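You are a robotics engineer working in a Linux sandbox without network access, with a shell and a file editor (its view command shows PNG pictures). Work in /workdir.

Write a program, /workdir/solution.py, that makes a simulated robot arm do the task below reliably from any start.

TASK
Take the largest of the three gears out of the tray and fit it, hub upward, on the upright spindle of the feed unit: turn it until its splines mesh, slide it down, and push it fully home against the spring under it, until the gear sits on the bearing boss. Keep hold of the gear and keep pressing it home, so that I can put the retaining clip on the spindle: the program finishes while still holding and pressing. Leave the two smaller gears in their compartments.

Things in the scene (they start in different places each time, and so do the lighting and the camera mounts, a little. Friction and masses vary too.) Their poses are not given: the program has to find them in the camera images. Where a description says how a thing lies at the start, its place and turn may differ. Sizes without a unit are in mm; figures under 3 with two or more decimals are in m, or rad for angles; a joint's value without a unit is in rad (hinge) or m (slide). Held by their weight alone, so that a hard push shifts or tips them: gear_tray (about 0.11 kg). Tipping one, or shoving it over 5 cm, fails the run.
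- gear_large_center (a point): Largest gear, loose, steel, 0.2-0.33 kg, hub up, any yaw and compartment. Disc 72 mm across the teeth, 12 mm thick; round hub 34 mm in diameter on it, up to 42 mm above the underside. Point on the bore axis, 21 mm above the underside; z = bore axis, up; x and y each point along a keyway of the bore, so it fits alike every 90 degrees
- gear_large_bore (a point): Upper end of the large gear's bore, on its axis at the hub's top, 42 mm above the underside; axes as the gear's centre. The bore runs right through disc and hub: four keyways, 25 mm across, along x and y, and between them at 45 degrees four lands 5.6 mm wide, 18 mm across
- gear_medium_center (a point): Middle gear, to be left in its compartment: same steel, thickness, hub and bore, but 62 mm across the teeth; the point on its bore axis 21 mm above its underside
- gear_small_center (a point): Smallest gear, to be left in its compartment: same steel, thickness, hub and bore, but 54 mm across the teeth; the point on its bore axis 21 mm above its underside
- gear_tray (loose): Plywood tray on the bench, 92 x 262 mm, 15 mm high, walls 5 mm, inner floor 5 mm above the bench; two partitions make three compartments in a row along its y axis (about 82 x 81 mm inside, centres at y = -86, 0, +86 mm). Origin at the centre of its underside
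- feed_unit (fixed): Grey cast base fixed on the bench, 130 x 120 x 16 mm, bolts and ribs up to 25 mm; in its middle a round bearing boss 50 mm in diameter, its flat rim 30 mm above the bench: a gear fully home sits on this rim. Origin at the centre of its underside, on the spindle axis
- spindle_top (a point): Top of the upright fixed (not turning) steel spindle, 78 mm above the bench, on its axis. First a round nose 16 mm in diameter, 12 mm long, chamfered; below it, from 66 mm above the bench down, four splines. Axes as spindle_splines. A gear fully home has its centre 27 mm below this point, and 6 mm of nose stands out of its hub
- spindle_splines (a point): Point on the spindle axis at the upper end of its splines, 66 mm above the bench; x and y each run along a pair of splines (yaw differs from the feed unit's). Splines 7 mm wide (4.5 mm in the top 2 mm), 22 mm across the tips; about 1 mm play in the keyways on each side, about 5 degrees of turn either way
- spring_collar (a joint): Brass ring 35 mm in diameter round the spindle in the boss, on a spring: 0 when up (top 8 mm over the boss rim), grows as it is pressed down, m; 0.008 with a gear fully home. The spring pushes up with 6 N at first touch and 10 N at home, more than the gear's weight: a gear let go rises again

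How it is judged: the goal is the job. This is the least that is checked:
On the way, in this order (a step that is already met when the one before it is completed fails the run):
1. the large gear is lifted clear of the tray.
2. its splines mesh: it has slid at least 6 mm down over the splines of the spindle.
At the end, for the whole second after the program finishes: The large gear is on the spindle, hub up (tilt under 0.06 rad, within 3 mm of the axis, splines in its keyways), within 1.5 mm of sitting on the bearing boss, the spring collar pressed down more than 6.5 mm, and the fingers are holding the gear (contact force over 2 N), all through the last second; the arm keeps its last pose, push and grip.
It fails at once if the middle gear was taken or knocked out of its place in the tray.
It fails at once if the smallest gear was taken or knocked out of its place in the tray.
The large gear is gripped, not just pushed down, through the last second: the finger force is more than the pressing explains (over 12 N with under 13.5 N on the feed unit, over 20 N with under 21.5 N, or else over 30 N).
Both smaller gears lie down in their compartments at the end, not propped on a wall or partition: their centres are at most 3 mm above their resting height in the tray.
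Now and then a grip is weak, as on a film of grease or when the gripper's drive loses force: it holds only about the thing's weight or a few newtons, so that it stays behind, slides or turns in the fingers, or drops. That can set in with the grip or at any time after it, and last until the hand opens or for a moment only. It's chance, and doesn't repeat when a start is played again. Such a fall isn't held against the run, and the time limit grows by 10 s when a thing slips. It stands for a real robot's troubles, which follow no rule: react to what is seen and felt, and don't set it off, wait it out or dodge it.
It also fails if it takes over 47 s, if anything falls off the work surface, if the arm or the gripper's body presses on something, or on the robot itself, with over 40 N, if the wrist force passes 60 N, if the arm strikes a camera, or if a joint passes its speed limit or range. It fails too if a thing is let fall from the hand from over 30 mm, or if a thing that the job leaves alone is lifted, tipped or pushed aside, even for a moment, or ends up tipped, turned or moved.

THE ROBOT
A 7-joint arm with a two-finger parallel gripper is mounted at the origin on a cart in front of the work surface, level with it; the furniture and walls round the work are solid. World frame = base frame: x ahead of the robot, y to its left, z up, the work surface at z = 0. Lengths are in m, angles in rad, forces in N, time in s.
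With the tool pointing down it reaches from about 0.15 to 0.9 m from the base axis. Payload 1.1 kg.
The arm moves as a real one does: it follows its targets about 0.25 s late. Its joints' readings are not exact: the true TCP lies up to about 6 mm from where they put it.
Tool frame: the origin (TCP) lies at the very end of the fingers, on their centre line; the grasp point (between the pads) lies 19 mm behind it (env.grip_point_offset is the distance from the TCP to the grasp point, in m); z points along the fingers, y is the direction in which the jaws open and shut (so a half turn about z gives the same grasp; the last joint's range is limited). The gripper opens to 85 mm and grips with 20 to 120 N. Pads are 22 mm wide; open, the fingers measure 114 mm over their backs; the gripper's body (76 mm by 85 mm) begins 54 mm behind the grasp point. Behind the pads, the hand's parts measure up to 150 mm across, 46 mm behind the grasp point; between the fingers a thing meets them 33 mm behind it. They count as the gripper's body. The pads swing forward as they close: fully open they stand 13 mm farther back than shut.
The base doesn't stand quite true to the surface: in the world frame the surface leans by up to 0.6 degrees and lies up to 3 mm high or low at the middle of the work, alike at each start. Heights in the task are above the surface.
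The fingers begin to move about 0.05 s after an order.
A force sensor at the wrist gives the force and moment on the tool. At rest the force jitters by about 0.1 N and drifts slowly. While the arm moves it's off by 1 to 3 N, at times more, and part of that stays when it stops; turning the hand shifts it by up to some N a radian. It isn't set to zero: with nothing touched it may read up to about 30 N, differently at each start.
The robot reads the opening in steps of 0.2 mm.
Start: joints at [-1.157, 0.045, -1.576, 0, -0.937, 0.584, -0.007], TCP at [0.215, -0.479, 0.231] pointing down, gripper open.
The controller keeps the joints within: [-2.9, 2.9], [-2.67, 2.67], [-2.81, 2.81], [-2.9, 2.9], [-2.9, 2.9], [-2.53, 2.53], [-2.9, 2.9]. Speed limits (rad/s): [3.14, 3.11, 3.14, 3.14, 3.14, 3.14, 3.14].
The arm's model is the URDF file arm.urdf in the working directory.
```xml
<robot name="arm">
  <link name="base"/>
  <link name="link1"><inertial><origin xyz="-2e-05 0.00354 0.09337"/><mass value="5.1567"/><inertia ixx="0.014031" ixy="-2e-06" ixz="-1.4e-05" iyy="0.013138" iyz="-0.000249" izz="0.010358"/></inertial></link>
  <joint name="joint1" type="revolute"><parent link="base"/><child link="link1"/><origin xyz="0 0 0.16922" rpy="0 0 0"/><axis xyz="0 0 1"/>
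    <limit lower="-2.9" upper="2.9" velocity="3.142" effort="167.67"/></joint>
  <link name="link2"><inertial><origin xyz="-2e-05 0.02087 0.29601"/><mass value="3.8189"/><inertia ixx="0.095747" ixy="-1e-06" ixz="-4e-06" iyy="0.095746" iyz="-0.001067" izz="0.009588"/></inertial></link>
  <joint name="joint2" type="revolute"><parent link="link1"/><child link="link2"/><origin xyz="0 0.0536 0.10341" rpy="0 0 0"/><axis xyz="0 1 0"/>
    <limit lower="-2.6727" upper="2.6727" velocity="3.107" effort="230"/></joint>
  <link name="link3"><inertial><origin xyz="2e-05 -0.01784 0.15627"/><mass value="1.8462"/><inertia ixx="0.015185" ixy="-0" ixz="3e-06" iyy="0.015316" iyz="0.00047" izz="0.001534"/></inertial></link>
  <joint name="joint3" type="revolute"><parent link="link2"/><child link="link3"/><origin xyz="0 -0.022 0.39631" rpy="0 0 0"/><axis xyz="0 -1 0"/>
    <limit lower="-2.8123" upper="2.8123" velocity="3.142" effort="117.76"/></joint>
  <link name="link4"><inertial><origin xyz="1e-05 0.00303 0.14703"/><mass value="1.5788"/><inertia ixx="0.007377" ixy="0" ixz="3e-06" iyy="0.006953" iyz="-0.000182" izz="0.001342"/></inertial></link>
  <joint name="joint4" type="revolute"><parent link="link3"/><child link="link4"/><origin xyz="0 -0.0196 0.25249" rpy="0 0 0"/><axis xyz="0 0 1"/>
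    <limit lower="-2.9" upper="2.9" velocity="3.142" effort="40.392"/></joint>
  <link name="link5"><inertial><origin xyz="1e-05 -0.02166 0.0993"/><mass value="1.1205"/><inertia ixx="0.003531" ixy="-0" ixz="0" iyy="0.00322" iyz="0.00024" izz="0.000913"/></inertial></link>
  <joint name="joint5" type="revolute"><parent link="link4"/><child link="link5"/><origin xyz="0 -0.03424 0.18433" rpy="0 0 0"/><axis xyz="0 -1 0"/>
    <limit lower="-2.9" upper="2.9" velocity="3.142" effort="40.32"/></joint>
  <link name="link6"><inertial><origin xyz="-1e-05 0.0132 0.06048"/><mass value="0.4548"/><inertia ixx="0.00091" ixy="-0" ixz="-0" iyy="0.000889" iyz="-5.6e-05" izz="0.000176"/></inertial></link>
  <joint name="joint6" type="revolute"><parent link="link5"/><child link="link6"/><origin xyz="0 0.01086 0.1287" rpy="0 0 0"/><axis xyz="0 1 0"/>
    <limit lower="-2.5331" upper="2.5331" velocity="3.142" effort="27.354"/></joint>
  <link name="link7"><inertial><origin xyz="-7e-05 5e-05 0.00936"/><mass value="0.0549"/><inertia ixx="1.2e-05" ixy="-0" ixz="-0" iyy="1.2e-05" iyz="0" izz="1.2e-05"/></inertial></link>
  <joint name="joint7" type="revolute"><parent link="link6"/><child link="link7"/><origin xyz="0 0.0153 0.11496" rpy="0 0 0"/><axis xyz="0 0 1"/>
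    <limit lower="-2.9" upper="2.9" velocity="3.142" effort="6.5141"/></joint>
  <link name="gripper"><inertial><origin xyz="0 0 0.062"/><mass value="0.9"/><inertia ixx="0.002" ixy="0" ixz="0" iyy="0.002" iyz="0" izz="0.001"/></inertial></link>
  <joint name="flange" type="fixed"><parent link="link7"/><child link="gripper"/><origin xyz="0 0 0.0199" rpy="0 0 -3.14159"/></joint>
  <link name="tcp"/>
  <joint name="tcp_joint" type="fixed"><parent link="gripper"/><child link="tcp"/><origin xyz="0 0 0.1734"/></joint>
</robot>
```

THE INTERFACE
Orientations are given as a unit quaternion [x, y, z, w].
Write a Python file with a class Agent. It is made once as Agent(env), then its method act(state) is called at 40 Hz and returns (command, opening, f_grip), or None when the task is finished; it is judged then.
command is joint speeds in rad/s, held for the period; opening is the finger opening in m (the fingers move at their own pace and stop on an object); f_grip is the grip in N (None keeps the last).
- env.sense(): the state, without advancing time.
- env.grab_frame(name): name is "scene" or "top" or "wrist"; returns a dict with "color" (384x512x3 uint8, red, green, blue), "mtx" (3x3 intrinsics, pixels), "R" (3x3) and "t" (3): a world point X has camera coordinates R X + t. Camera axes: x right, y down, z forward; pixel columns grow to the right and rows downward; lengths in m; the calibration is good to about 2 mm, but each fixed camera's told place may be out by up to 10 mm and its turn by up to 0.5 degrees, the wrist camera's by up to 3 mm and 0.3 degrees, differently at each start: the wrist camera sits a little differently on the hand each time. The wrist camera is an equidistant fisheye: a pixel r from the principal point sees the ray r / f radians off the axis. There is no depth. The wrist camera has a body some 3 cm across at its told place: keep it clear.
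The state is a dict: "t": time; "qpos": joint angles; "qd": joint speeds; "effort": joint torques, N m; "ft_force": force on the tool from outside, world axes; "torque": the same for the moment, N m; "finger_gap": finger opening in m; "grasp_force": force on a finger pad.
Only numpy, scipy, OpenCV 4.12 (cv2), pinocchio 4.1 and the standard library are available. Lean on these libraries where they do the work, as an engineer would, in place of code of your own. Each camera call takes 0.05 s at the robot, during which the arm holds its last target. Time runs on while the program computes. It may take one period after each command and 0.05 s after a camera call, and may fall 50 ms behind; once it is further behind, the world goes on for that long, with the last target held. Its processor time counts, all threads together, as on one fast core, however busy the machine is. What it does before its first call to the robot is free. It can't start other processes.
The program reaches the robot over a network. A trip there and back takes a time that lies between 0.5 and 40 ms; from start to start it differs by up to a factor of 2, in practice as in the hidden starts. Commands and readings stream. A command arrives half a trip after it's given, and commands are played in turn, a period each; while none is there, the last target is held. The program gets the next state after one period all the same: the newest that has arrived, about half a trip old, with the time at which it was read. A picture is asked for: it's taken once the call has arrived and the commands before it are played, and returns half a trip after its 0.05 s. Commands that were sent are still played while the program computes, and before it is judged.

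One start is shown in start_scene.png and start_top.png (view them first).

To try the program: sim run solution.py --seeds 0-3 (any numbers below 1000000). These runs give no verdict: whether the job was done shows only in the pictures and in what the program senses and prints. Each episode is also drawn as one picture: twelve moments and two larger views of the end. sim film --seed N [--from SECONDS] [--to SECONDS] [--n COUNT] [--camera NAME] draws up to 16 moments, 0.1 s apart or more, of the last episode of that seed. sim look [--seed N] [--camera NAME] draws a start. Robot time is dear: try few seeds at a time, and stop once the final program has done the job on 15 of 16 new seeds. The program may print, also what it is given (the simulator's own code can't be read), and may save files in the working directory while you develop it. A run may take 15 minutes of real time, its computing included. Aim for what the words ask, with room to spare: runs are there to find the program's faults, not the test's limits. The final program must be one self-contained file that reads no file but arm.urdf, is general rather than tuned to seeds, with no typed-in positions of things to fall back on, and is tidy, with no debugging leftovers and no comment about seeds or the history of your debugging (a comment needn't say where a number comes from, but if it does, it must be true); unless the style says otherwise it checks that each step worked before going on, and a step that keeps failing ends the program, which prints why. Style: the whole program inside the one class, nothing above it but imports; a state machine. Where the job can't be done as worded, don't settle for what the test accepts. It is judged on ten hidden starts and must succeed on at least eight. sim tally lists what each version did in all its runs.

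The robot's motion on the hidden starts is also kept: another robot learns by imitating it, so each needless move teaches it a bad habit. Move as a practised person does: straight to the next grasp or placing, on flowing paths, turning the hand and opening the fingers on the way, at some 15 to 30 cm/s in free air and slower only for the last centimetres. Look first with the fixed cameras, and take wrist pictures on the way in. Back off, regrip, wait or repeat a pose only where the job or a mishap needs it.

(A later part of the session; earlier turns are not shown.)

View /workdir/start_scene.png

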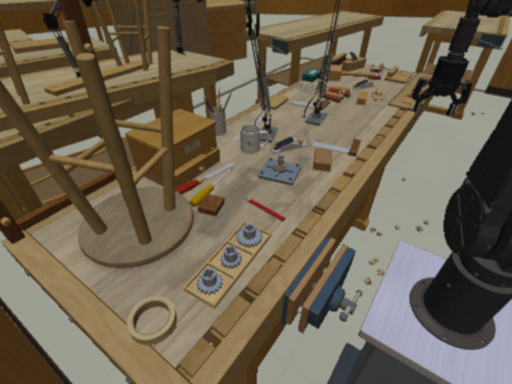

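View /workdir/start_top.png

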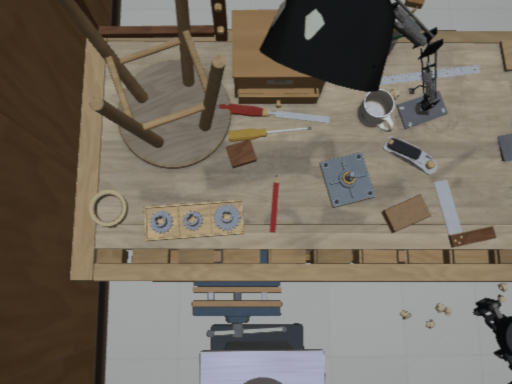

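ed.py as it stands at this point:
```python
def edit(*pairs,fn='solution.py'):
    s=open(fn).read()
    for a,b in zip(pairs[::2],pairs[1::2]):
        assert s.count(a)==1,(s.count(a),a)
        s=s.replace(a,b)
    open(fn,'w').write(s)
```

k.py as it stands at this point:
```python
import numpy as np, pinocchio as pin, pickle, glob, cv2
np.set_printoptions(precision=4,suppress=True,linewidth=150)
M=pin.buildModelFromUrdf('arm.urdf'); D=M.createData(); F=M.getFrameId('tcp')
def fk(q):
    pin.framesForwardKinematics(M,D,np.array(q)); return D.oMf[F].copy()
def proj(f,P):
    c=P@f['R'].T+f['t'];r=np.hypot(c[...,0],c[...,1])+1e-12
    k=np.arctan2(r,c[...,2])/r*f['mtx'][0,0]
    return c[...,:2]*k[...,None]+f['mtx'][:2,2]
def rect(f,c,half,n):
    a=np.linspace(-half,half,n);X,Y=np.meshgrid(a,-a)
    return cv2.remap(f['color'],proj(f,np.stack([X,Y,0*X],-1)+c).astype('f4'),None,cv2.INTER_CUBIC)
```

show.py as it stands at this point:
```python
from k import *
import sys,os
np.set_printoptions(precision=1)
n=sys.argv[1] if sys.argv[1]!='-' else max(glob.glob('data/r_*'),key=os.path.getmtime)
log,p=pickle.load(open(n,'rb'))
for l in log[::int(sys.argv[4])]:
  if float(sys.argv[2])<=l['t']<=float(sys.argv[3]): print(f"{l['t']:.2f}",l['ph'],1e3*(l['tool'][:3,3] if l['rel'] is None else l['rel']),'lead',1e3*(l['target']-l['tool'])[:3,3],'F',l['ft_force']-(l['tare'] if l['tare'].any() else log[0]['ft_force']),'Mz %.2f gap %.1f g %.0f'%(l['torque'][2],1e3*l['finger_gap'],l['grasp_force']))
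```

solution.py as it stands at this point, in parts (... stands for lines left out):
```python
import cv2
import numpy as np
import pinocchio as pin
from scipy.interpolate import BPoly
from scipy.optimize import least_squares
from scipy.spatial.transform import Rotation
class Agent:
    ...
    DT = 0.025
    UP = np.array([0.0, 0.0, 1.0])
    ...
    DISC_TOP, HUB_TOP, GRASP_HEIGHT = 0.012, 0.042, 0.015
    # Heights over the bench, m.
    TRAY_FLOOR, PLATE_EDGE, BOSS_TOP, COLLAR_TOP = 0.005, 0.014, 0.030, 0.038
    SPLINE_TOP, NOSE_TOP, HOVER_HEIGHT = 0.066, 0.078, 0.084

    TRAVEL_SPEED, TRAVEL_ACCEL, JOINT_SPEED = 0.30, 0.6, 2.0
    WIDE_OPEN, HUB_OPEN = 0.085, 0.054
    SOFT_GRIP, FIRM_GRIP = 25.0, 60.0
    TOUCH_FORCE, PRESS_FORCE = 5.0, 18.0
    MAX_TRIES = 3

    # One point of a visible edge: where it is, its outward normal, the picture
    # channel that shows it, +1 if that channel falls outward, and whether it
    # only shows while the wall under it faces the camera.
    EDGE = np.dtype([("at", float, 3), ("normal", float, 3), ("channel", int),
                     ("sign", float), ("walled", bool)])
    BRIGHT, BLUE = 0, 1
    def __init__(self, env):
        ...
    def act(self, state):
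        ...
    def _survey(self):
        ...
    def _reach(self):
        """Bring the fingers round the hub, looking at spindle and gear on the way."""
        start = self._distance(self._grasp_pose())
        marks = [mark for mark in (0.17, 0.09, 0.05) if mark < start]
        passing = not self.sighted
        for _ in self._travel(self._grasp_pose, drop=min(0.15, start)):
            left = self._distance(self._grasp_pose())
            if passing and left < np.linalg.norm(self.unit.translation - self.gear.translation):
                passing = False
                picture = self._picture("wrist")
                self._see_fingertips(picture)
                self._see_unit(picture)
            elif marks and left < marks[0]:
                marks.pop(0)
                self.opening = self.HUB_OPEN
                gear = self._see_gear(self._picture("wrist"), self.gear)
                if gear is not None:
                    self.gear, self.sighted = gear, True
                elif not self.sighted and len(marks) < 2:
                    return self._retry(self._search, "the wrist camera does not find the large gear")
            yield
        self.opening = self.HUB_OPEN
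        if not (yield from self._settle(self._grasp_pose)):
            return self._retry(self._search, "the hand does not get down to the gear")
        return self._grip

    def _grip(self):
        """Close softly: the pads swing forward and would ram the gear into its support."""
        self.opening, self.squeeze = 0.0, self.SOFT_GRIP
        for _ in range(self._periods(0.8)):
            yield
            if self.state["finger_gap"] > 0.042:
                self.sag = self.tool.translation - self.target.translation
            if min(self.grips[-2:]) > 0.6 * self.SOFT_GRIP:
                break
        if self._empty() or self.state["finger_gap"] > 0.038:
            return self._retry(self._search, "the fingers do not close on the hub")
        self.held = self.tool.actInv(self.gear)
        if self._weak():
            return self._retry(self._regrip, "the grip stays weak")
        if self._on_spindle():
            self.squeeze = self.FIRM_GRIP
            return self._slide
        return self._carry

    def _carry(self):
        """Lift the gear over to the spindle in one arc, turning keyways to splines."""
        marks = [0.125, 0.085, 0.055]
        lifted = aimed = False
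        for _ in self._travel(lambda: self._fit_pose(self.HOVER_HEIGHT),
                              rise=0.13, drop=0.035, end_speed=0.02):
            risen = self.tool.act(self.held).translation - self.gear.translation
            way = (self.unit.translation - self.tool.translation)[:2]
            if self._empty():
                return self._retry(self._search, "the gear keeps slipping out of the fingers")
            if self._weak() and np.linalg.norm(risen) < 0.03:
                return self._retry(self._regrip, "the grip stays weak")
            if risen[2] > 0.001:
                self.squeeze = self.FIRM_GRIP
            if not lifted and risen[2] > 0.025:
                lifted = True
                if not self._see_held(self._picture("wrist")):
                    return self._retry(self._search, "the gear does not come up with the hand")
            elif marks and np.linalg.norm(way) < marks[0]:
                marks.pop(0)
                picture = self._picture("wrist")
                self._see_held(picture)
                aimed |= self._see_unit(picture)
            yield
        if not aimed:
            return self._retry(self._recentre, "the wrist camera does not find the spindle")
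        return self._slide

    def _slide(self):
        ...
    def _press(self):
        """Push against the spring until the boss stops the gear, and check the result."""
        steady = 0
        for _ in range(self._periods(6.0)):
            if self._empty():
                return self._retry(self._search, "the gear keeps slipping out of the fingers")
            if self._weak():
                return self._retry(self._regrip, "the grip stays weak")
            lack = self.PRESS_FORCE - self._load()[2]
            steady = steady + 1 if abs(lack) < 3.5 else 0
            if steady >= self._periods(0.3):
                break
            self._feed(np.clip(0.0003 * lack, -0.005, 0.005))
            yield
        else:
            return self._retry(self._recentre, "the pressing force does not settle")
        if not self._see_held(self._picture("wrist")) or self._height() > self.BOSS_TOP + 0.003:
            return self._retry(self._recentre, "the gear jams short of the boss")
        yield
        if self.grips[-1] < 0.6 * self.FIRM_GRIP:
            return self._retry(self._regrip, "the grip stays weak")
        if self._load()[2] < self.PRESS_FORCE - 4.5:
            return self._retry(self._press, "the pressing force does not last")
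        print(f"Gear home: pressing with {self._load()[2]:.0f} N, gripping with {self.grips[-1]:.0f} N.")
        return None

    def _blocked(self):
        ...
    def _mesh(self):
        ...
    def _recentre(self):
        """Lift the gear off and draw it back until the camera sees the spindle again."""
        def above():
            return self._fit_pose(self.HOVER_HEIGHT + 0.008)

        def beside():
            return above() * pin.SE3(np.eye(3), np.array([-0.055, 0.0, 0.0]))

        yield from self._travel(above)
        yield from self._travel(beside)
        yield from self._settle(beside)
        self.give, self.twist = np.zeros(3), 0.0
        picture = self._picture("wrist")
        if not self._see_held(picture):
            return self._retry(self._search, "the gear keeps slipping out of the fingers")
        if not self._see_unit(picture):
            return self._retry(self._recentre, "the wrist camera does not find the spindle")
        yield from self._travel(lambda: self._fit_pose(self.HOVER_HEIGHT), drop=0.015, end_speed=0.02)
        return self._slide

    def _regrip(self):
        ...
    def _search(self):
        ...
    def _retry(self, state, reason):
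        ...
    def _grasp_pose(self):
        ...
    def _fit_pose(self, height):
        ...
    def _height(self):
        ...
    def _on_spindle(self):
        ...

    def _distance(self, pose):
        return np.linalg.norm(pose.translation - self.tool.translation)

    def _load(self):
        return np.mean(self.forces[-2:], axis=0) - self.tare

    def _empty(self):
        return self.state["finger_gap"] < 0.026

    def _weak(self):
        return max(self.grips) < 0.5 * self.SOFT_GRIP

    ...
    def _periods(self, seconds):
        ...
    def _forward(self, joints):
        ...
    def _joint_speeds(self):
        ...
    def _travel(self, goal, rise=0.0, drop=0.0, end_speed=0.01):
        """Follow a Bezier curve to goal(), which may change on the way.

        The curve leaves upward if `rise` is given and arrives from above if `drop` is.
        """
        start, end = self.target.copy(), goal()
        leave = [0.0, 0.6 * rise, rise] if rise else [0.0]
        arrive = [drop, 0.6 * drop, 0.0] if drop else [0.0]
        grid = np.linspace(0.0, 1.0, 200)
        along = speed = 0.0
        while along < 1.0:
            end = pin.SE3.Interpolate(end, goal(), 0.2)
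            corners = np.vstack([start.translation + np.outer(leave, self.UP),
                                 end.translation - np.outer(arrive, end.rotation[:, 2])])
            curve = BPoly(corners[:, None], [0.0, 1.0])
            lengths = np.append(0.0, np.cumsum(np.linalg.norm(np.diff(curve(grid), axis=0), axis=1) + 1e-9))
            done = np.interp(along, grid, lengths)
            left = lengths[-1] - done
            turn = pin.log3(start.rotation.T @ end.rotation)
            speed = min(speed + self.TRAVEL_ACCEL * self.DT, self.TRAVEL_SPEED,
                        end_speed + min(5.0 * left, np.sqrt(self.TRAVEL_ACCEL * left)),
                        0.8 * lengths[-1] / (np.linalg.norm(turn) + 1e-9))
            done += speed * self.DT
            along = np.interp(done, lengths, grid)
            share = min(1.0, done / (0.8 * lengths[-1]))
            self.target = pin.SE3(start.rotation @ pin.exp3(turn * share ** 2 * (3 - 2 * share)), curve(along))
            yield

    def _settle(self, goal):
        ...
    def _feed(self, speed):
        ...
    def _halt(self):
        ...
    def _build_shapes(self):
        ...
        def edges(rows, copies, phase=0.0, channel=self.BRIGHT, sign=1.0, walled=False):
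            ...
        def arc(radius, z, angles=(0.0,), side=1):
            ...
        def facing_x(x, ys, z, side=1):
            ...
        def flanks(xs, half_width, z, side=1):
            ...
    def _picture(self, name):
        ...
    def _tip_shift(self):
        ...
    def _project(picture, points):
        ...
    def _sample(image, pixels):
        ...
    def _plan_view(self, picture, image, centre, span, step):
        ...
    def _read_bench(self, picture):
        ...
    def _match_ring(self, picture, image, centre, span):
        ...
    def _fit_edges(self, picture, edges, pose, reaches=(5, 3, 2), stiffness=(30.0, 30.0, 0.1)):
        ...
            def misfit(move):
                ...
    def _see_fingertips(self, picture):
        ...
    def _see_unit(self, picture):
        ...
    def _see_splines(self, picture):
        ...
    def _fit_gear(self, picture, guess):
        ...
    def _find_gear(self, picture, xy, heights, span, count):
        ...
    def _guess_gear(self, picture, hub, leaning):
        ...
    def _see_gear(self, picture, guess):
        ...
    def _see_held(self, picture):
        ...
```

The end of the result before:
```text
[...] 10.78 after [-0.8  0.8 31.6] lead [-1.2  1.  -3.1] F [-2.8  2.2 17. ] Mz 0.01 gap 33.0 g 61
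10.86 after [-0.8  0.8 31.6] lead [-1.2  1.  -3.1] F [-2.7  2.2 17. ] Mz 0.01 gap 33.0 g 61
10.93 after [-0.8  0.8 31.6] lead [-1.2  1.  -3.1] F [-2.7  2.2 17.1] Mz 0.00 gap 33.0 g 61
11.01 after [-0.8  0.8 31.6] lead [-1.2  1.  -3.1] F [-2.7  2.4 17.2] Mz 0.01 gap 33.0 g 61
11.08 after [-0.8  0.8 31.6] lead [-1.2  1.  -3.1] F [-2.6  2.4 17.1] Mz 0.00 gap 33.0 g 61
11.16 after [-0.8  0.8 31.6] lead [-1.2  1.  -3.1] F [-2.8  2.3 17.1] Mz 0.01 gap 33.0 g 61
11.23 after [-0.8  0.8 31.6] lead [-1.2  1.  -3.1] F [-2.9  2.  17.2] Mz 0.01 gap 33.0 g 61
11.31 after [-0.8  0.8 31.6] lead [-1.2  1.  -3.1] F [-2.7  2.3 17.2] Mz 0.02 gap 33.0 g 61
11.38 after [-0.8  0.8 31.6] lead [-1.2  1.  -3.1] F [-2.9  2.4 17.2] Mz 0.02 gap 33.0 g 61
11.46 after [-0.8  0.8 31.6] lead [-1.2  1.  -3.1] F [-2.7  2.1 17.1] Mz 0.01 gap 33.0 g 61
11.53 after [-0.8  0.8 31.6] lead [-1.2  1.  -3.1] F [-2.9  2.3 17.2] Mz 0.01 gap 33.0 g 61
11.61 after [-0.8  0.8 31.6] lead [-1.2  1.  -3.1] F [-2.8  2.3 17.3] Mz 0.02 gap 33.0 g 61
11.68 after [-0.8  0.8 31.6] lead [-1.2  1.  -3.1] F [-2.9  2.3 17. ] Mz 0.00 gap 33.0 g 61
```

```bash
cd /workdir; python3 - <<'E'
from ed import edit
edit('[0.0, 0.6 * rise, rise] if rise','[0.0, 0.5 * rise, 0.8 * rise, rise] if rise',
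'rise=0.13, drop=0.035','rise=0.12, drop=0.035',
'''                        end_speed + min(5.0''','''                        0.03 + 4.0 * done if rise else np.inf,
                        end_speed + min(5.0''',
'''            share = min(1.0, done / (0.8 * lengths[-1]))
''','''            share = np.interp(done / lengths[-1], [0.08, 0.75], [0.0, 1.0])
''',
'[0.125, 0.085, 0.055]','[0.12, 0.065]',
'''                self._see_held(picture)
                aimed |= self._see_unit(picture)
''','''                aimed |= self._see_unit(picture)
                if not marks:
                    self._see_held(picture)
''',
'''                self.sag = self.tool.translation - self.target.translation
''','''                self.sag = self.tool.translation - self.target.translation
                self.tare = np.median(self.forces, axis=0) - self.GEAR_WEIGHT * self.UP
''',
'TOUCH_FORCE, PRESS_FORCE = 5.0, 18.0','GEAR_WEIGHT, TOUCH_FORCE, BUMP_FORCE, PRESS_FORCE = 2.6, 5.0, 12.0, 18.0',
'''            if passing and left <''','''            if self._bumped():
                self._halt()
                return self._retry(self._search, "the hand bumps into something on the way to the gear")
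            if passing and left <''',
'''            if risen[2] > 0.001:''','''            if lifted and self._bumped():
                self._halt()
                return self._retry(self._recentre, "the gear bumps into something on the way")
            if risen[2] > 0.001:''',
'''    def _empty(self):''','''    def _bumped(self):
        return np.linalg.norm(self.forces[-1] - np.median(self.forces[:4], axis=0)) > self.BUMP_FORCE

    def _empty(self):''',
'''        self.opening = self.HUB_OPEN
        yield from range''','''        self.opening, self.heading = self.HUB_OPEN, pin.rpy.matrixToRpy(rest.rotation)[2]
        yield from range''',
'0.0003 * lack','0.0004 * lack')
E
cat solution.py devtail.py > dev.py; time sim run dev.py --seeds 4-9
```

```text
seed 4: ran (13.77 s, 0.33 s of it while the program computed)
  peaks (forces smoothed over 0.04 s; joint_speed as a share of its limit): {'wrist_N': 15.45, 'joint_speed': 0.44}
  printed:
      0.00 tips q=1.00/1.00 [ 0.59 -0.56  0.32] [-180.   -0.   -0.]
    0.00 _reach
      2.28 tips q=0.88/0.88 [-0.64  0.01  1.13] [180.  -0.   0.]
      2.28 unit q=0.78/0.67 [ 543.63 -180.67   -1.92] [ 0.02 -1.36  9.55]
         splines [1.] [2.53]
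      3.33 gear q=0.86/0.83 [516.99 259.46   6.63] [ -0.35  -0.44 -30.13]
      3.69 gear q=0.92/0.96 [516.59 259.16   5.31] [ -0.17   0.01 -29.4 ]
      3.96 gear q=0.93/1.00 [516.61 258.46   5.8 ] [ -0.2   -0.07 -29.48]
    4.67 _grip
    4.92 _carry
      5.60 gear q=0.91/0.96 [ 1.69  0.27 15.4 ] [-179.99   -0.06  -56.6 ]
      6.94 unit q=0.87/0.68 [ 541.1  -182.61    0.25] [ 0.23 -0.03  9.53]
         splines [1. 0.] [ 2.53 11.52]
      7.18 unit q=0.81/0.78 [ 541.09 -182.52    0.95] [ 0.55 -0.31  9.49]
         splines [1. 0. 0.] [ 2.53 11.52 30.05]
      7.18 gear q=0.93/1.00 [ 1.68  0.24 15.53] [179.95   0.09 -56.47]
    7.65 _slide
    9.70 _press
      11.30 gear q=0.87/1.00 [ 1.91  0.16 15.44] [179.56   0.39 -56.39]
    Gear home: pressing with 18 N, gripping with 62 N.
    11.39 after
    END load [-3.91  2.77 17.62] grip 62.170576974749565 h 0.031262924876116906 give [-0.21  0.03  0.  ] sag [0.61 0.84 1.32] tips [ 0.26 -0.56  0.88]
    /workdir/data/r_64484789.pkl
seed 5: ran (12.77 s, 0.24 s of it while the program computed)
  peaks (forces smoothed over 0.04 s; joint_speed as a share of its limit): {'wrist_N': 16.52, 'joint_speed': 0.35}
  printed:
      0.00 tips q=0.88/0.88 [ 2.02  0.08 -0.9 ] [180.   0.   0.]
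    0.00 _reach
      2.51 tips q=0.85/0.85 [-3.07 -1.31  7.4 ] [180.  -0.   0.]
      2.51 unit q=0.90/0.78 [ 518.15 -122.92   -1.32] [0.28 0.18 2.45]
         splines [16.] [28.11]
      3.03 gear q=0.96/0.96 [549.97 170.8    5.31] [-0.14  0.31 18.79]
      3.43 gear q=0.93/0.91 [549.56 170.2    4.65] [-0.19  0.08 18.48]
      3.67 gear q=0.97/1.00 [549.69 169.64   5.  ] [-0.46 -0.06 18.66]
    4.42 _grip
    4.67 _carry
      5.35 gear q=0.91/0.95 [ 1.04  0.34 15.55] [ 179.94    0.   -115.66]
      6.25 unit q=0.94/0.87 [ 517.28 -123.37   -0.97] [ 0.62 -0.34  2.41]
         splines [16. 16.] [28.11 40.02]
      6.47 unit q=0.83/0.80 [ 517.56 -123.23   -0.6 ] [ 0.04 -0.37  2.52]
         splines [16. 16. 16.] [28.11 40.02 63.63]
      6.47 gear q=0.91/0.95 [ 1.07  0.39 15.58] [ 179.93   -0.11 -115.62]
    6.97 _slide
    9.03 _press
      10.28 gear q=0.88/1.00 [ 1.26  0.45 15.38] [ 179.64   -0.31 -115.63]
    Gear home: pressing with 19 N, gripping with 62 N.
    10.38 after
    END load [-2.52  1.99 19.32] grip 61.648603677749634 h 0.03191689068614147 give [-0.02  0.    0.  ] sag [0.82 0.21 1.27] tips [ 2.02  0.08 -0.9 ]
    /workdir/data/r_63326294.pkl
seed 6: ran (13.17 s, 0.26 s of it while the program computed)
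  peaks (forces smoothed over 0.04 s; joint_speed as a share of its limit): {'wrist_N': 15.53, 'joint_speed': 0.28}
  printed:
      0.00 tips q=1.00/1.00 [-0.12  0.32 -4.1 ] [180.   0.   0.]
    0.00 _reach
      1.98 tips q=0.88/0.88 [-0.51  0.01  0.96] [180.  -0.   0.]
      1.98 unit q=0.78/0.55 [ 606.93 -260.24   -1.68] [ 0.33 -0.31  6.07]
         splines [19.] [1.09]
      2.89 gear q=0.25/0.17 [513.65 170.92 -19.04] [  5.21   5.73 -13.08]
      2.89 gear q=0.22/0.25 [507.95 181.33 -26.49] [ 6.03 15.89 -3.02]
      3.26 gear q=0.90/1.00 [536.48 132.83   5.92] [ 0.16  0.08 22.3 ]
      3.50 gear q=0.97/1.00 [536.63 132.22   5.83] [-0.38 -0.32 22.35]
    4.24 _grip
    4.49 _carry
      5.17 gear q=0.92/1.00 [ 1.06  0.2  15.52] [ 179.96    0.09 -102.35]
      6.38 unit q=0.95/0.88 [ 601.99 -261.84    0.57] [ 0.69 -0.29  5.91]
         splines [19. 24.] [ 1.09 37.25]
      6.62 unit q=0.84/0.85 [ 601.92 -261.84    0.78] [ 0.16 -0.35  5.93]
         splines [19. 24. 23.] [ 1.09 37.25 46.16]
      6.62 gear q=0.92/1.00 [ 1.08  0.18 15.52] [ 179.97    0.13 -102.4 ]
    7.08 _slide
    9.13 _press
      10.71 gear q=0.84/1.00 [ 1.2   0.19 15.65] [ 179.52    0.02 -102.37]
    Gear home: pressing with 17 N, gripping with 62 N.
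    10.80 after
    END load [-2.69  1.92 17.93] grip 61.8990234285593 h 0.031468467371329495 give [-0.04  0.    0.  ] sag [0.93 0.28 1.33] tips [-0.37  0.32 -3.62]
    /workdir/data/r_61367147.pkl
seed 7: ran (12.35 s, 0.35 s of it while the program computed)
  peaks (forces smoothed over 0.04 s; joint_speed as a share of its limit): {'wrist_N': 16.18, 'joint_speed': 0.31}
  printed:
      0.00 tips q=1.00/1.00 [-0.09 -1.4  -2.71] [-180.   -0.   -0.]
    0.00 _reach
      2.57 tips q=1.00/1.00 [-0.17  0.04  0.88] [-180.   -0.   -0.]
      2.57 unit q=0.86/0.67 [ 542.06 -133.13   -0.77] [ -0.71   0.35 164.64]
         splines [1.] [16.18]
      2.73 gear q=0.70/0.64 [514.89  75.99   7.55] [ 0.68  0.87 23.72]
      2.73 gear q=0.72/0.64 [515.13  76.11   7.25] [ 0.46  0.55 23.48]
      3.17 gear q=0.95/0.96 [515.7   75.58   5.54] [-0.3  -0.3  22.92]
      3.42 gear q=0.96/1.00 [515.67  75.03   5.57] [-0.39 -0.13 23.08]
    4.11 _grip
    4.36 _carry
      5.03 gear q=0.92/1.00 [ 1.02  0.2  15.4 ] [-179.84    0.08 -108.88]
      5.65 unit q=0.91/0.78 [ 541.25 -133.98    0.19] [ -0.75  -0.27 164.63]
         splines [1. 0.] [16.18 30.62]
      5.87 unit q=0.81/0.77 [ 541.3  -134.03    0.68] [ -0.42  -0.15 164.57]
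         splines [1. 0. 1.] [16.18 30.62 47.38]
      5.87 gear q=0.91/1.00 [ 1.04  0.11 15.38] [-179.82    0.16 -108.82]
    6.36 _slide
    8.41 _press
      9.88 gear q=0.88/1.00 [ 1.36  0.11 15.12] [ 179.65    0.09 -108.86]
    Gear home: pressing with 18 N, gripping with 61 N.
    9.97 after
    END load [-3.98  2.16 18.04] grip 61.311911568045616 h 0.031610173032424305 give [-0.16  0.02  0.  ] sag [0.8  0.13 1.29] tips [-0.18 -1.38 -2.27]
    /workdir/data/r_64645619.pkl
seed 8: ran (13.41 s)
  peaks (forces smoothed over 0.04 s; joint_speed as a share of its limit): {'wrist_N': 18.84, 'joint_speed': 0.48}
  printed:
      0.00 tips q=1.00/1.00 [-1.04 -1.61 -2.44] [-180.    0.    0.]
    0.00 _reach
      1.62 tips q=0.92/0.92 [-0.17  0.06  0.89] [180.  -0.   0.]
      1.62 unit q=0.67/0.62 [ 651.96 -235.71   -4.47] [ 0.03 -1.54 18.98]
         splines [] []
      2.79 gear q=0.14/0.12 [463.39 232.14  -8.83] [ -2.89  -2.7  -21.09]
      2.79 gear q=0.19/0.16 [472.76 240.97 -32.97] [ -9.58 -17.67 -18.55]
      3.18 gear q=0.87/1.00 [488.9  211.24   5.25] [ -0.33   0.03 -36.1 ]
      3.42 gear q=0.94/1.00 [489.14 210.53   5.55] [ -0.09  -0.45 -36.28]
    4.17 _grip
    4.42 _carry
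      5.09 gear q=0.94/1.00 [ 0.65  0.25 15.36] [179.96  -0.15 -35.67]
      6.56 unit q=0.93/0.83 [ 644.68 -238.83   -1.11] [ 0.56  0.11 18.74]
         splines [-44.] [28.46]
      6.78 unit q=0.90/0.95 [ 644.39 -238.01   -0.24] [ 0.31  0.18 18.67]
         splines [-44. -43.] [28.46 44.86]
      6.78 gear q=0.95/1.00 [ 0.72  0.16 15.37] [-179.96   -0.08  -35.57]
    7.27 _slide
    9.32 _press
      10.94 gear q=0.87/1.00 [ 0.94  0.25 15.43] [179.76   0.35 -35.76]
    Gear home: pressing with 18 N, gripping with 63 N.
    11.03 after
    END load [-4.02  5.63 19.69] grip 63.12630247324705 h 0.032242444993163644 give [-0.37  0.87  0.  ] sag [0.97 0.31 1.28] tips [-1.12 -1.58 -1.99]
    /workdir/data/r_65185982.pkl
seed 9: ran (13.75 s, 0.2 s of it while the program computed)
  peaks (forces smoothed over 0.04 s; joint_speed as a share of its limit): {'wrist_N': 17.47, 'joint_speed': 0.29}
  printed:
      0.00 tips q=1.00/1.00 [-0.38  0.65 -2.57] [180.  -0.   0.]
    0.00 _reach
      2.15 tips q=0.88/0.88 [-0.05  0.    1.03] [180.  -0.   0.]
      2.15 unit q=0.84/0.68 [ 591.49 -188.32   -1.91] [ -0.13   0.15 170.  ]
         splines [31.] [2.21]
      3.25 gear q=0.87/0.93 [541.16 263.5    5.51] [ -0.61  -1.08 -35.61]
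      3.64 gear q=0.95/1.00 [540.16 262.81   4.8 ] [ -0.38  -0.52 -34.88]
      3.88 gear q=0.96/1.00 [540.23 262.09   5.35] [ -0.25  -0.51 -34.85]
    4.60 _grip
    4.85 _carry
      5.53 gear q=0.92/1.00 [ 1.01  0.21 14.75] [-179.91   -0.04  -46.21]
      6.92 unit q=0.94/0.88 [ 586.47 -191.      0.41] [ -0.18  -0.17 169.95]
         splines [31. 34.] [ 2.21 36.06]
      7.16 unit q=0.88/0.93 [ 586.44 -190.41    1.03] [ -0.02  -0.28 169.93]
         splines [31. 34. 34.] [ 2.21 36.06 62.09]
      7.16 gear q=0.93/1.00 [ 0.96  0.25 14.63] [-179.84   -0.22  -46.21]
    7.63 _slide
    9.68 _press
      11.28 gear q=0.87/1.00 [ 1.14  0.18 14.81] [179.93   0.26 -46.04]
    Gear home: pressing with 18 N, gripping with 68 N.
    11.38 after
    END load [-4.65  3.64 19.75] grip 68.26458793133497 h 0.031249906559490344 give [-0.41  0.11  0.  ] sag [0.73 0.48 1.31] tips [-0.41  0.65 -2.05]
    /workdir/data/r_62583593.pkl
seed 4 drawn, picture: /workdir/pics/film_11_4.png
seed 5 drawn, picture: /workdir/pics/film_11_5.png
seed 6 drawn, picture: /workdir/pics/film_11_6.png
seed 7 drawn, picture: /workdir/pics/film_11_7.png
seed 8 drawn, picture: /workdir/pics/film_11_8.png
seed 9 drawn, picture: /workdir/pics/film_11_9.png
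6 run

real	1m48.089s
user	0m0.037s
sys	0m0.025s
```

View /workdir/pics/film_11_8.png

```bash
cd /workdir; cat > t5.py <<'E'
from k import *
import solution
np.set_printoptions(precision=2)
class E:
    def grab_frame(s,n): return s.f
e=E();a=solution.Agent(e)
def pic(f):
    e.f=f;p=a._picture(f['n']);p['camera']=pin.SE3(f['camera']);p['tool']=pin.SE3(f['tool']);return p
if __name__=='__main__':
 out=[]
 for n in sorted(glob.glob('data/r_*')):
    log,P=pickle.load(open(n,'rb'));f=P[-1];p=pic(f);U=pin.SE3(f['unit'])
    G=a._fit_gear(p,p['tool']*pin.SE3(f['held']))
    U2,q=a._fit_edges(p,a.unit_edges[:80],U,stiffness=(1e3,1e3,.1))
    c=[l for l in log if l['ph']=='_carry'];r=np.array([l['rel']-c[0]['rel'] for l in c])*1e3
    print(n,U.actInv(G.translation)*1e3,U2.actInv(G.translation)*1e3,q.mean().round(2),'lift drift',[np.hypot(*r[np.argmax(r[:,2]>h),:2]).round(1).item() for h in(10,42)], 'maxFxy',max(np.hypot(*(l['ft_force']-l['tare'])[:2]) for l in log if l['ph']=='_slide').round(1),'q7',max(l['qpos'][6] for l in log).round(2))
    out.append(rect(f,G.translation+[0,0,.042],.03,380))
 cv2.imwrite('m.png',np.hstack(out[:4])[...,::-1])
E
python3 t5.py; python3 show.py data/r_65185982.pkl 7.2 11.2 5;python3 show.py data/r_62583593.pkl 4.7 6 3
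```

View /workdir/m.png

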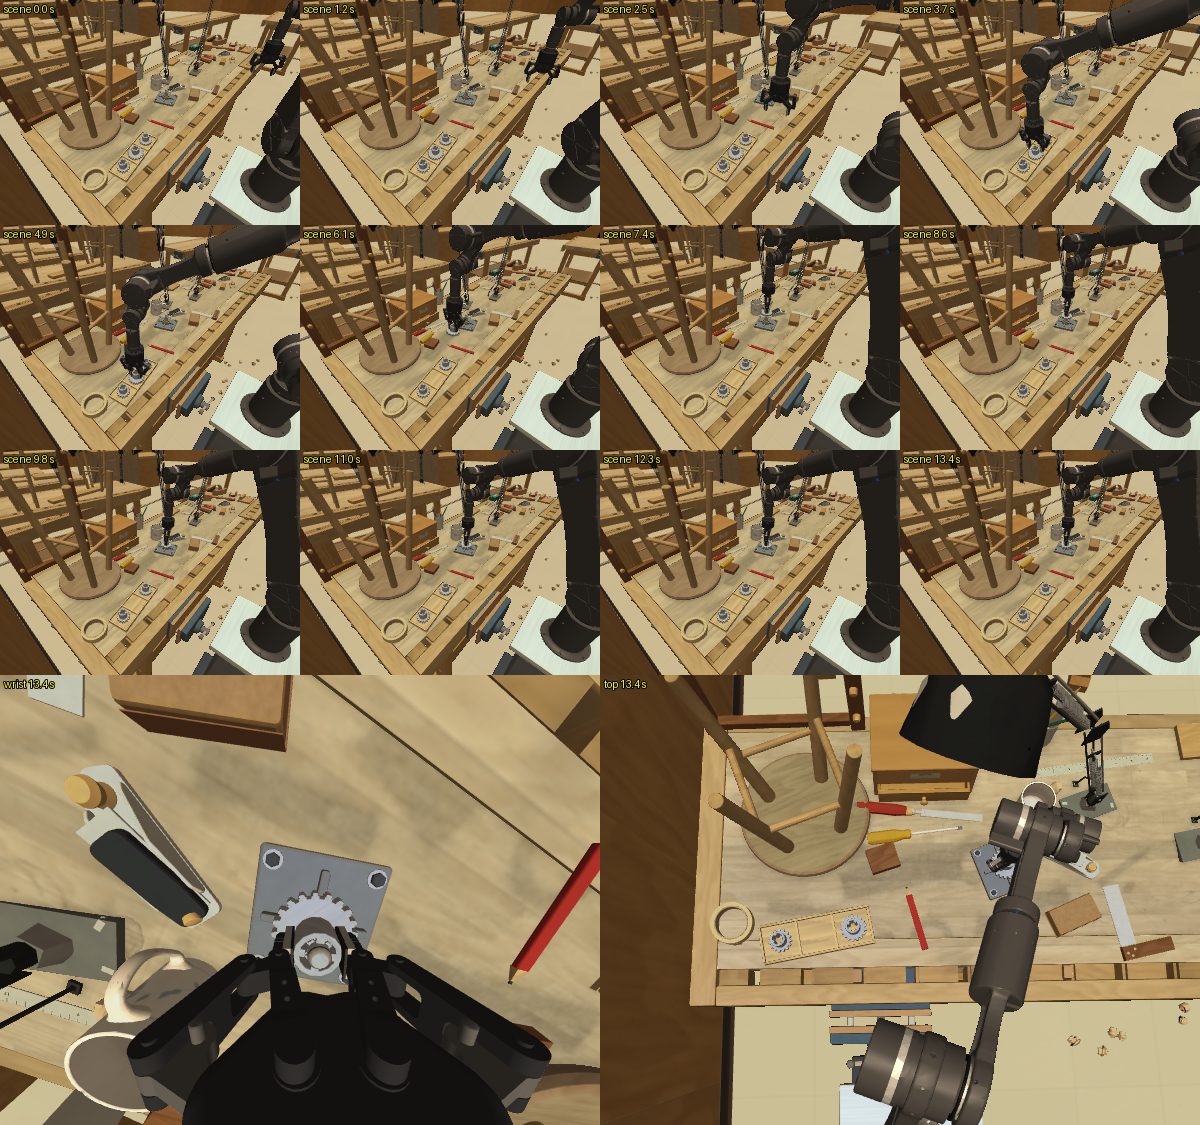

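```text
data/r_61367147.pkl [ 0.55 -1.18 31.18] [ 0.94 -0.71 29.77] 0.85 lift drift [3.9, 4.2] maxFxy 0.6 q7 1.65
data/r_62583593.pkl [-0.22  0.61 30.94] [-0.14  1.29 30.17] 0.78 lift drift [4.1, 6.1] maxFxy 1.1 q7 1.94
data/r_63326294.pkl [ 0.18 -0.54 31.56] [-0.22 -0.4  30.49] 0.84 lift drift [3.9, 3.3] maxFxy 1.0 q7 1.99
data/r_64484789.pkl [ 0.05 -1.49 30.83] [ 0.39 -0.68 29.62] 0.88 lift drift [3.7, 6.5] maxFxy 0.9 q7 1.97
data/r_64645619.pkl [-0.63  0.59 31.19] [-0.53  0.1  30.43] 0.81 lift drift [3.6, 2.5] maxFxy 0.9 q7 1.98
data/r_65185982.pkl [-0.61 -0.61 32.32] [-0.47 -1.03 30.55] 0.81 lift drift [3.5, 5.1] maxFxy 2.3 q7 2.26
data/r_66237453.pkl [-0.53  0.68 31.23] [-0.44 -0.18 30.2 ] 0.89 lift drift [4.9, 12.8] maxFxy 0.7 q7 1.6
7.22 _carry [ 1.6 16.8 97.6] lead [  3.2 -16.9 -15. ] F [-1.4  1.3  0.7] Mz 0.05 gap 32.3 g 61
7.34 _slide [ 0.3  6.7 91.6] lead [  1.   -6.8 -10.8] F [ 0.2 -0.3 -0.6] Mz 0.03 gap 32.3 g 61
7.47 _slide [-0.4  3.1 87.5] lead [ 0.4 -3.1 -8.9] F [0.1 1.1 0.8] Mz 0.04 gap 32.3 g 61
7.59 _slide [-0.5  1.4 84.7] lead [-0.  -1.5 -8.3] F [0.2 0.1 0.5] Mz 0.04 gap 32.3 g 61
7.72 _slide [-0.7  0.7 81.8] lead [-0.1 -0.8 -7.7] F [-0.2  0.5 -0.1] Mz 0.05 gap 32.3 g 61
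7.84 _slide [-0.1 -0.2 79.6] lead [-0.9 -0.1 -7.7] F [-0.3  0.3 -0. ] Mz 0.05 gap 32.3 g 61
7.97 _slide [ 0.8 -1.1 77.8] lead [-2.1  0.5 -8.2] F [-0.1  0.9  1.7] Mz 0.04 gap 32.3 g 61
8.09 _slide [ 0.1 -0.5 74.8] lead [-1.2  0.2 -7.4] F [-0.7  1.7  0.3] Mz 0.04 gap 32.3 g 61
8.22 _slide [-0.1 -0.4 71.4] lead [-0.9  0.1 -6.3] F [-0.5  0.6  0.1] Mz 0.03 gap 32.3 g 61
8.34 _slide [-0.2 -0.3 68.9] lead [-0.9  0.1 -6. ] F [ 0.1  0.6 -0.1] Mz 0.04 gap 32.3 g 61
8.47 _slide [-0.4 -0.4 66.6] lead [-0.7  0.2 -5.9] F [-0.1  1.  -0.1] Mz 0.04 gap 32.3 g 61
8.59 _slide [-0.5 -0.4 64.2] lead [-0.7  0.2 -5.9] F [-0.2  0.8 -0.1] Mz 0.04 gap 32.3 g 61
8.72 _slide [-0.6 -0.4 61.9] lead [-0.5  0.3 -8.2] F [0.1 1.1 0.1] Mz 0.04 gap 32.3 g 61
8.84 _slide [-0.6 -0.4 59.4] lead [ -0.5   0.3 -11.9] F [-0.3  1.6 -0.1] Mz 0.04 gap 32.3 g 61
8.97 _slide [-0.6 -0.4 55. ] lead [ -0.6   0.3 -13.7] F [0.2 1.6 0.4] Mz 0.06 gap 32.3 g 61
9.09 _slide [-0.6 -0.4 49.3] lead [ -0.5   0.4 -12.7] F [-0.3  1.1  0.8] Mz 0.04 gap 32.3 g 61
9.22 _slide [-0.7 -0.4 43.5] lead [-0.5  0.4 -9.7] F [-0.5  0.9 -0.2] Mz 0.04 gap 32.3 g 61
9.34 _press [-0.6 -0.5 39.3] lead [-0.6  0.4 -6.7] F [-1.3  2.5  6. ] Mz 0.04 gap 32.3 g 62
9.47 _press [-0.5 -0.5 37.1] lead [-0.6  0.4 -5.1] F [-2.3  3.4  7.3] Mz 0.03 gap 32.3 g 62
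9.59 _press [-0.5 -0.6 35.4] lead [-0.6  0.4 -3.9] F [-2.1  3.7  8.2] Mz 0.02 gap 32.3 g 62
9.72 _press [-0.5 -0.6 34.6] lead [-0.7  0.5 -3.5] F [-2.5  3.3  9.2] Mz 0.03 gap 32.3 g 62
9.84 _press [-0.5 -0.6 34. ] lead [-0.7  0.6 -3.4] F [-2.2  3.7  9.5] Mz 0.03 gap 32.3 g 62
9.97 _press [-0.5 -0.6 33.5] lead [-0.7  0.6 -3.3] F [-2.4  3.4  9.5] Mz 0.02 gap 32.3 g 62
10.09 _press [-0.5 -0.6 33.1] lead [-0.7  0.7 -3.4] F [-2.6  3.6  9.7] Mz 0.03 gap 32.3 g 62
10.22 _press [-0.5 -0.6 32.7] lead [-0.8  0.7 -3.4] F [-2.5  3.4  9.9] Mz 0.03 gap 32.3 g 62
10.34 _press [-0.5 -0.6 32.4] lead [-0.8  0.8 -3.4] F [-2.8  3.6 11.6] Mz 0.02 gap 32.3 g 62
10.47 _press [-0.5 -0.6 32.4] lead [-0.8  0.9 -3.7] F [-3.1  3.9 11.8] Mz 0.04 gap 32.3 g 62
10.59 _press [-0.4 -0.6 32.4] lead [-0.9  0.9 -4. ] F [-3.2  4.4 14. ] Mz 0.02 gap 32.3 g 63
10.72 _press [-0.4 -0.6 32.3] lead [-1.   1.  -4.1] F [-3.7  4.8 15.9] Mz 0.02 gap 32.3 g 63
10.84 _press [-0.4 -0.6 32.3] lead [-1.   1.1 -4.2] F [-4.   5.2 17.1] Mz 0.01 gap 32.3 g 63
11.03 after [-0.6 -0.6 32.3] lead [-1.1  1.2 -4.2] F [-4.1  5.2 18.8] Mz 0.01 gap 32.3 g 63
11.16 after [-0.6 -0.6 32.2] lead [-1.1  1.2 -4.2] F [-4.   5.5 19.4] Mz 0.02 gap 32.3 g 63
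4.72 _grip [540.9 262.7  21.7] lead [-0.7 -0.5 -1.4] F [ 0.1 -0.4  2.7] Mz 0.07 gap 46.9 g 0
4.80 _grip [540.9 262.6  21.5] lead [-0.7 -0.4 -1.2] F [-0.  -0.2  2.8] Mz 0.07 gap 35.8 g 0
4.88 _carry [ 128.7 -434.7    6.6] lead [-0.9 -0.5 -0.1] F [-1.1 -0.5 13.3] Mz 0.08 gap 32.3 g 26
4.95 _carry [ 128.7 -434.7    6.6] lead [-0.9 -0.5  2.7] F [-1.5  0.  13.1] Mz 0.07 gap 32.3 g 26
5.03 _carry [ 128.7 -434.7    6.6] lead [-0.9 -0.5  6.5] F [-1.3 -0.  13.3] Mz 0.07 gap 32.3 g 26
5.10 _carry [ 128.7 -434.7    6.6] lead [-0.9 -0.5 11.6] F [-1.4  0.2 13. ] Mz 0.08 gap 32.3 g 26
5.17 _carry [ 128.7 -434.7    6.7] lead [-0.9 -0.6 18.2] F [-1.  -0.4  5.9] Mz 0.08 gap 32.3 g 25
5.25 _carry [ 129.4 -434.1    7.6] lead [-0.1 -0.4 26.3] F [ 0.6  0.1 -0.8] Mz 0.06 gap 32.3 g 25
5.33 _carry [ 131.7 -432.5   10.7] lead [ 2.5 -0.3 35. ] F [-0.2 -0.8 -1.5] Mz 0.05 gap 31.5 g 66
5.40 _carry [ 131.9 -432.2   17.4] lead [ 3.2 -4.3 43. ] F [ 0.2 -0.3 -1.4] Mz 0.06 gap 31.5 g 66
5.47 _carry [ 130.6 -432.7   27.1] lead [  3.2 -15.7  47.9] F [-0.3  0.1 -1.2] Mz 0.05 gap 31.5 g 66
5.62 _carry [ 126.5 -429.    52.2] lead [  3.  -30.3  35.4] F [ 0.1  0.6 -0.5] Mz 0.06 gap 31.5 g 66
5.69 _carry [ 123.8 -423.6   64.8] lead [  3.7 -45.5  30.1] F [-0.3 -0.9 -0. ] Mz 0.06 gap 31.5 g 66
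5.77 _carry [ 121.1 -416.3   74.5] lead [  4.8 -59.7  25.3] F [0.1 1.  0.3] Mz 0.05 gap 31.5 g 66
5.84 _carry [ 117.3 -405.1   83.3] lead [  5.5 -70.   20. ] F [-0.6  1.2 -1.3] Mz 0.06 gap 31.5 g 66
5.92 _carry [ 110.8 -390.6   92. ] lead [  4.1 -76.7  13.9] F [-0.3  1.1  0.1] Mz 0.04 gap 31.5 g 66
5.99 _carry [ 104.6 -372.7   98.7] lead [  3.6 -80.3   9.2] F [ 1.   1.2 -0. ] Mz 0.05 gap 31.5 g 66
```

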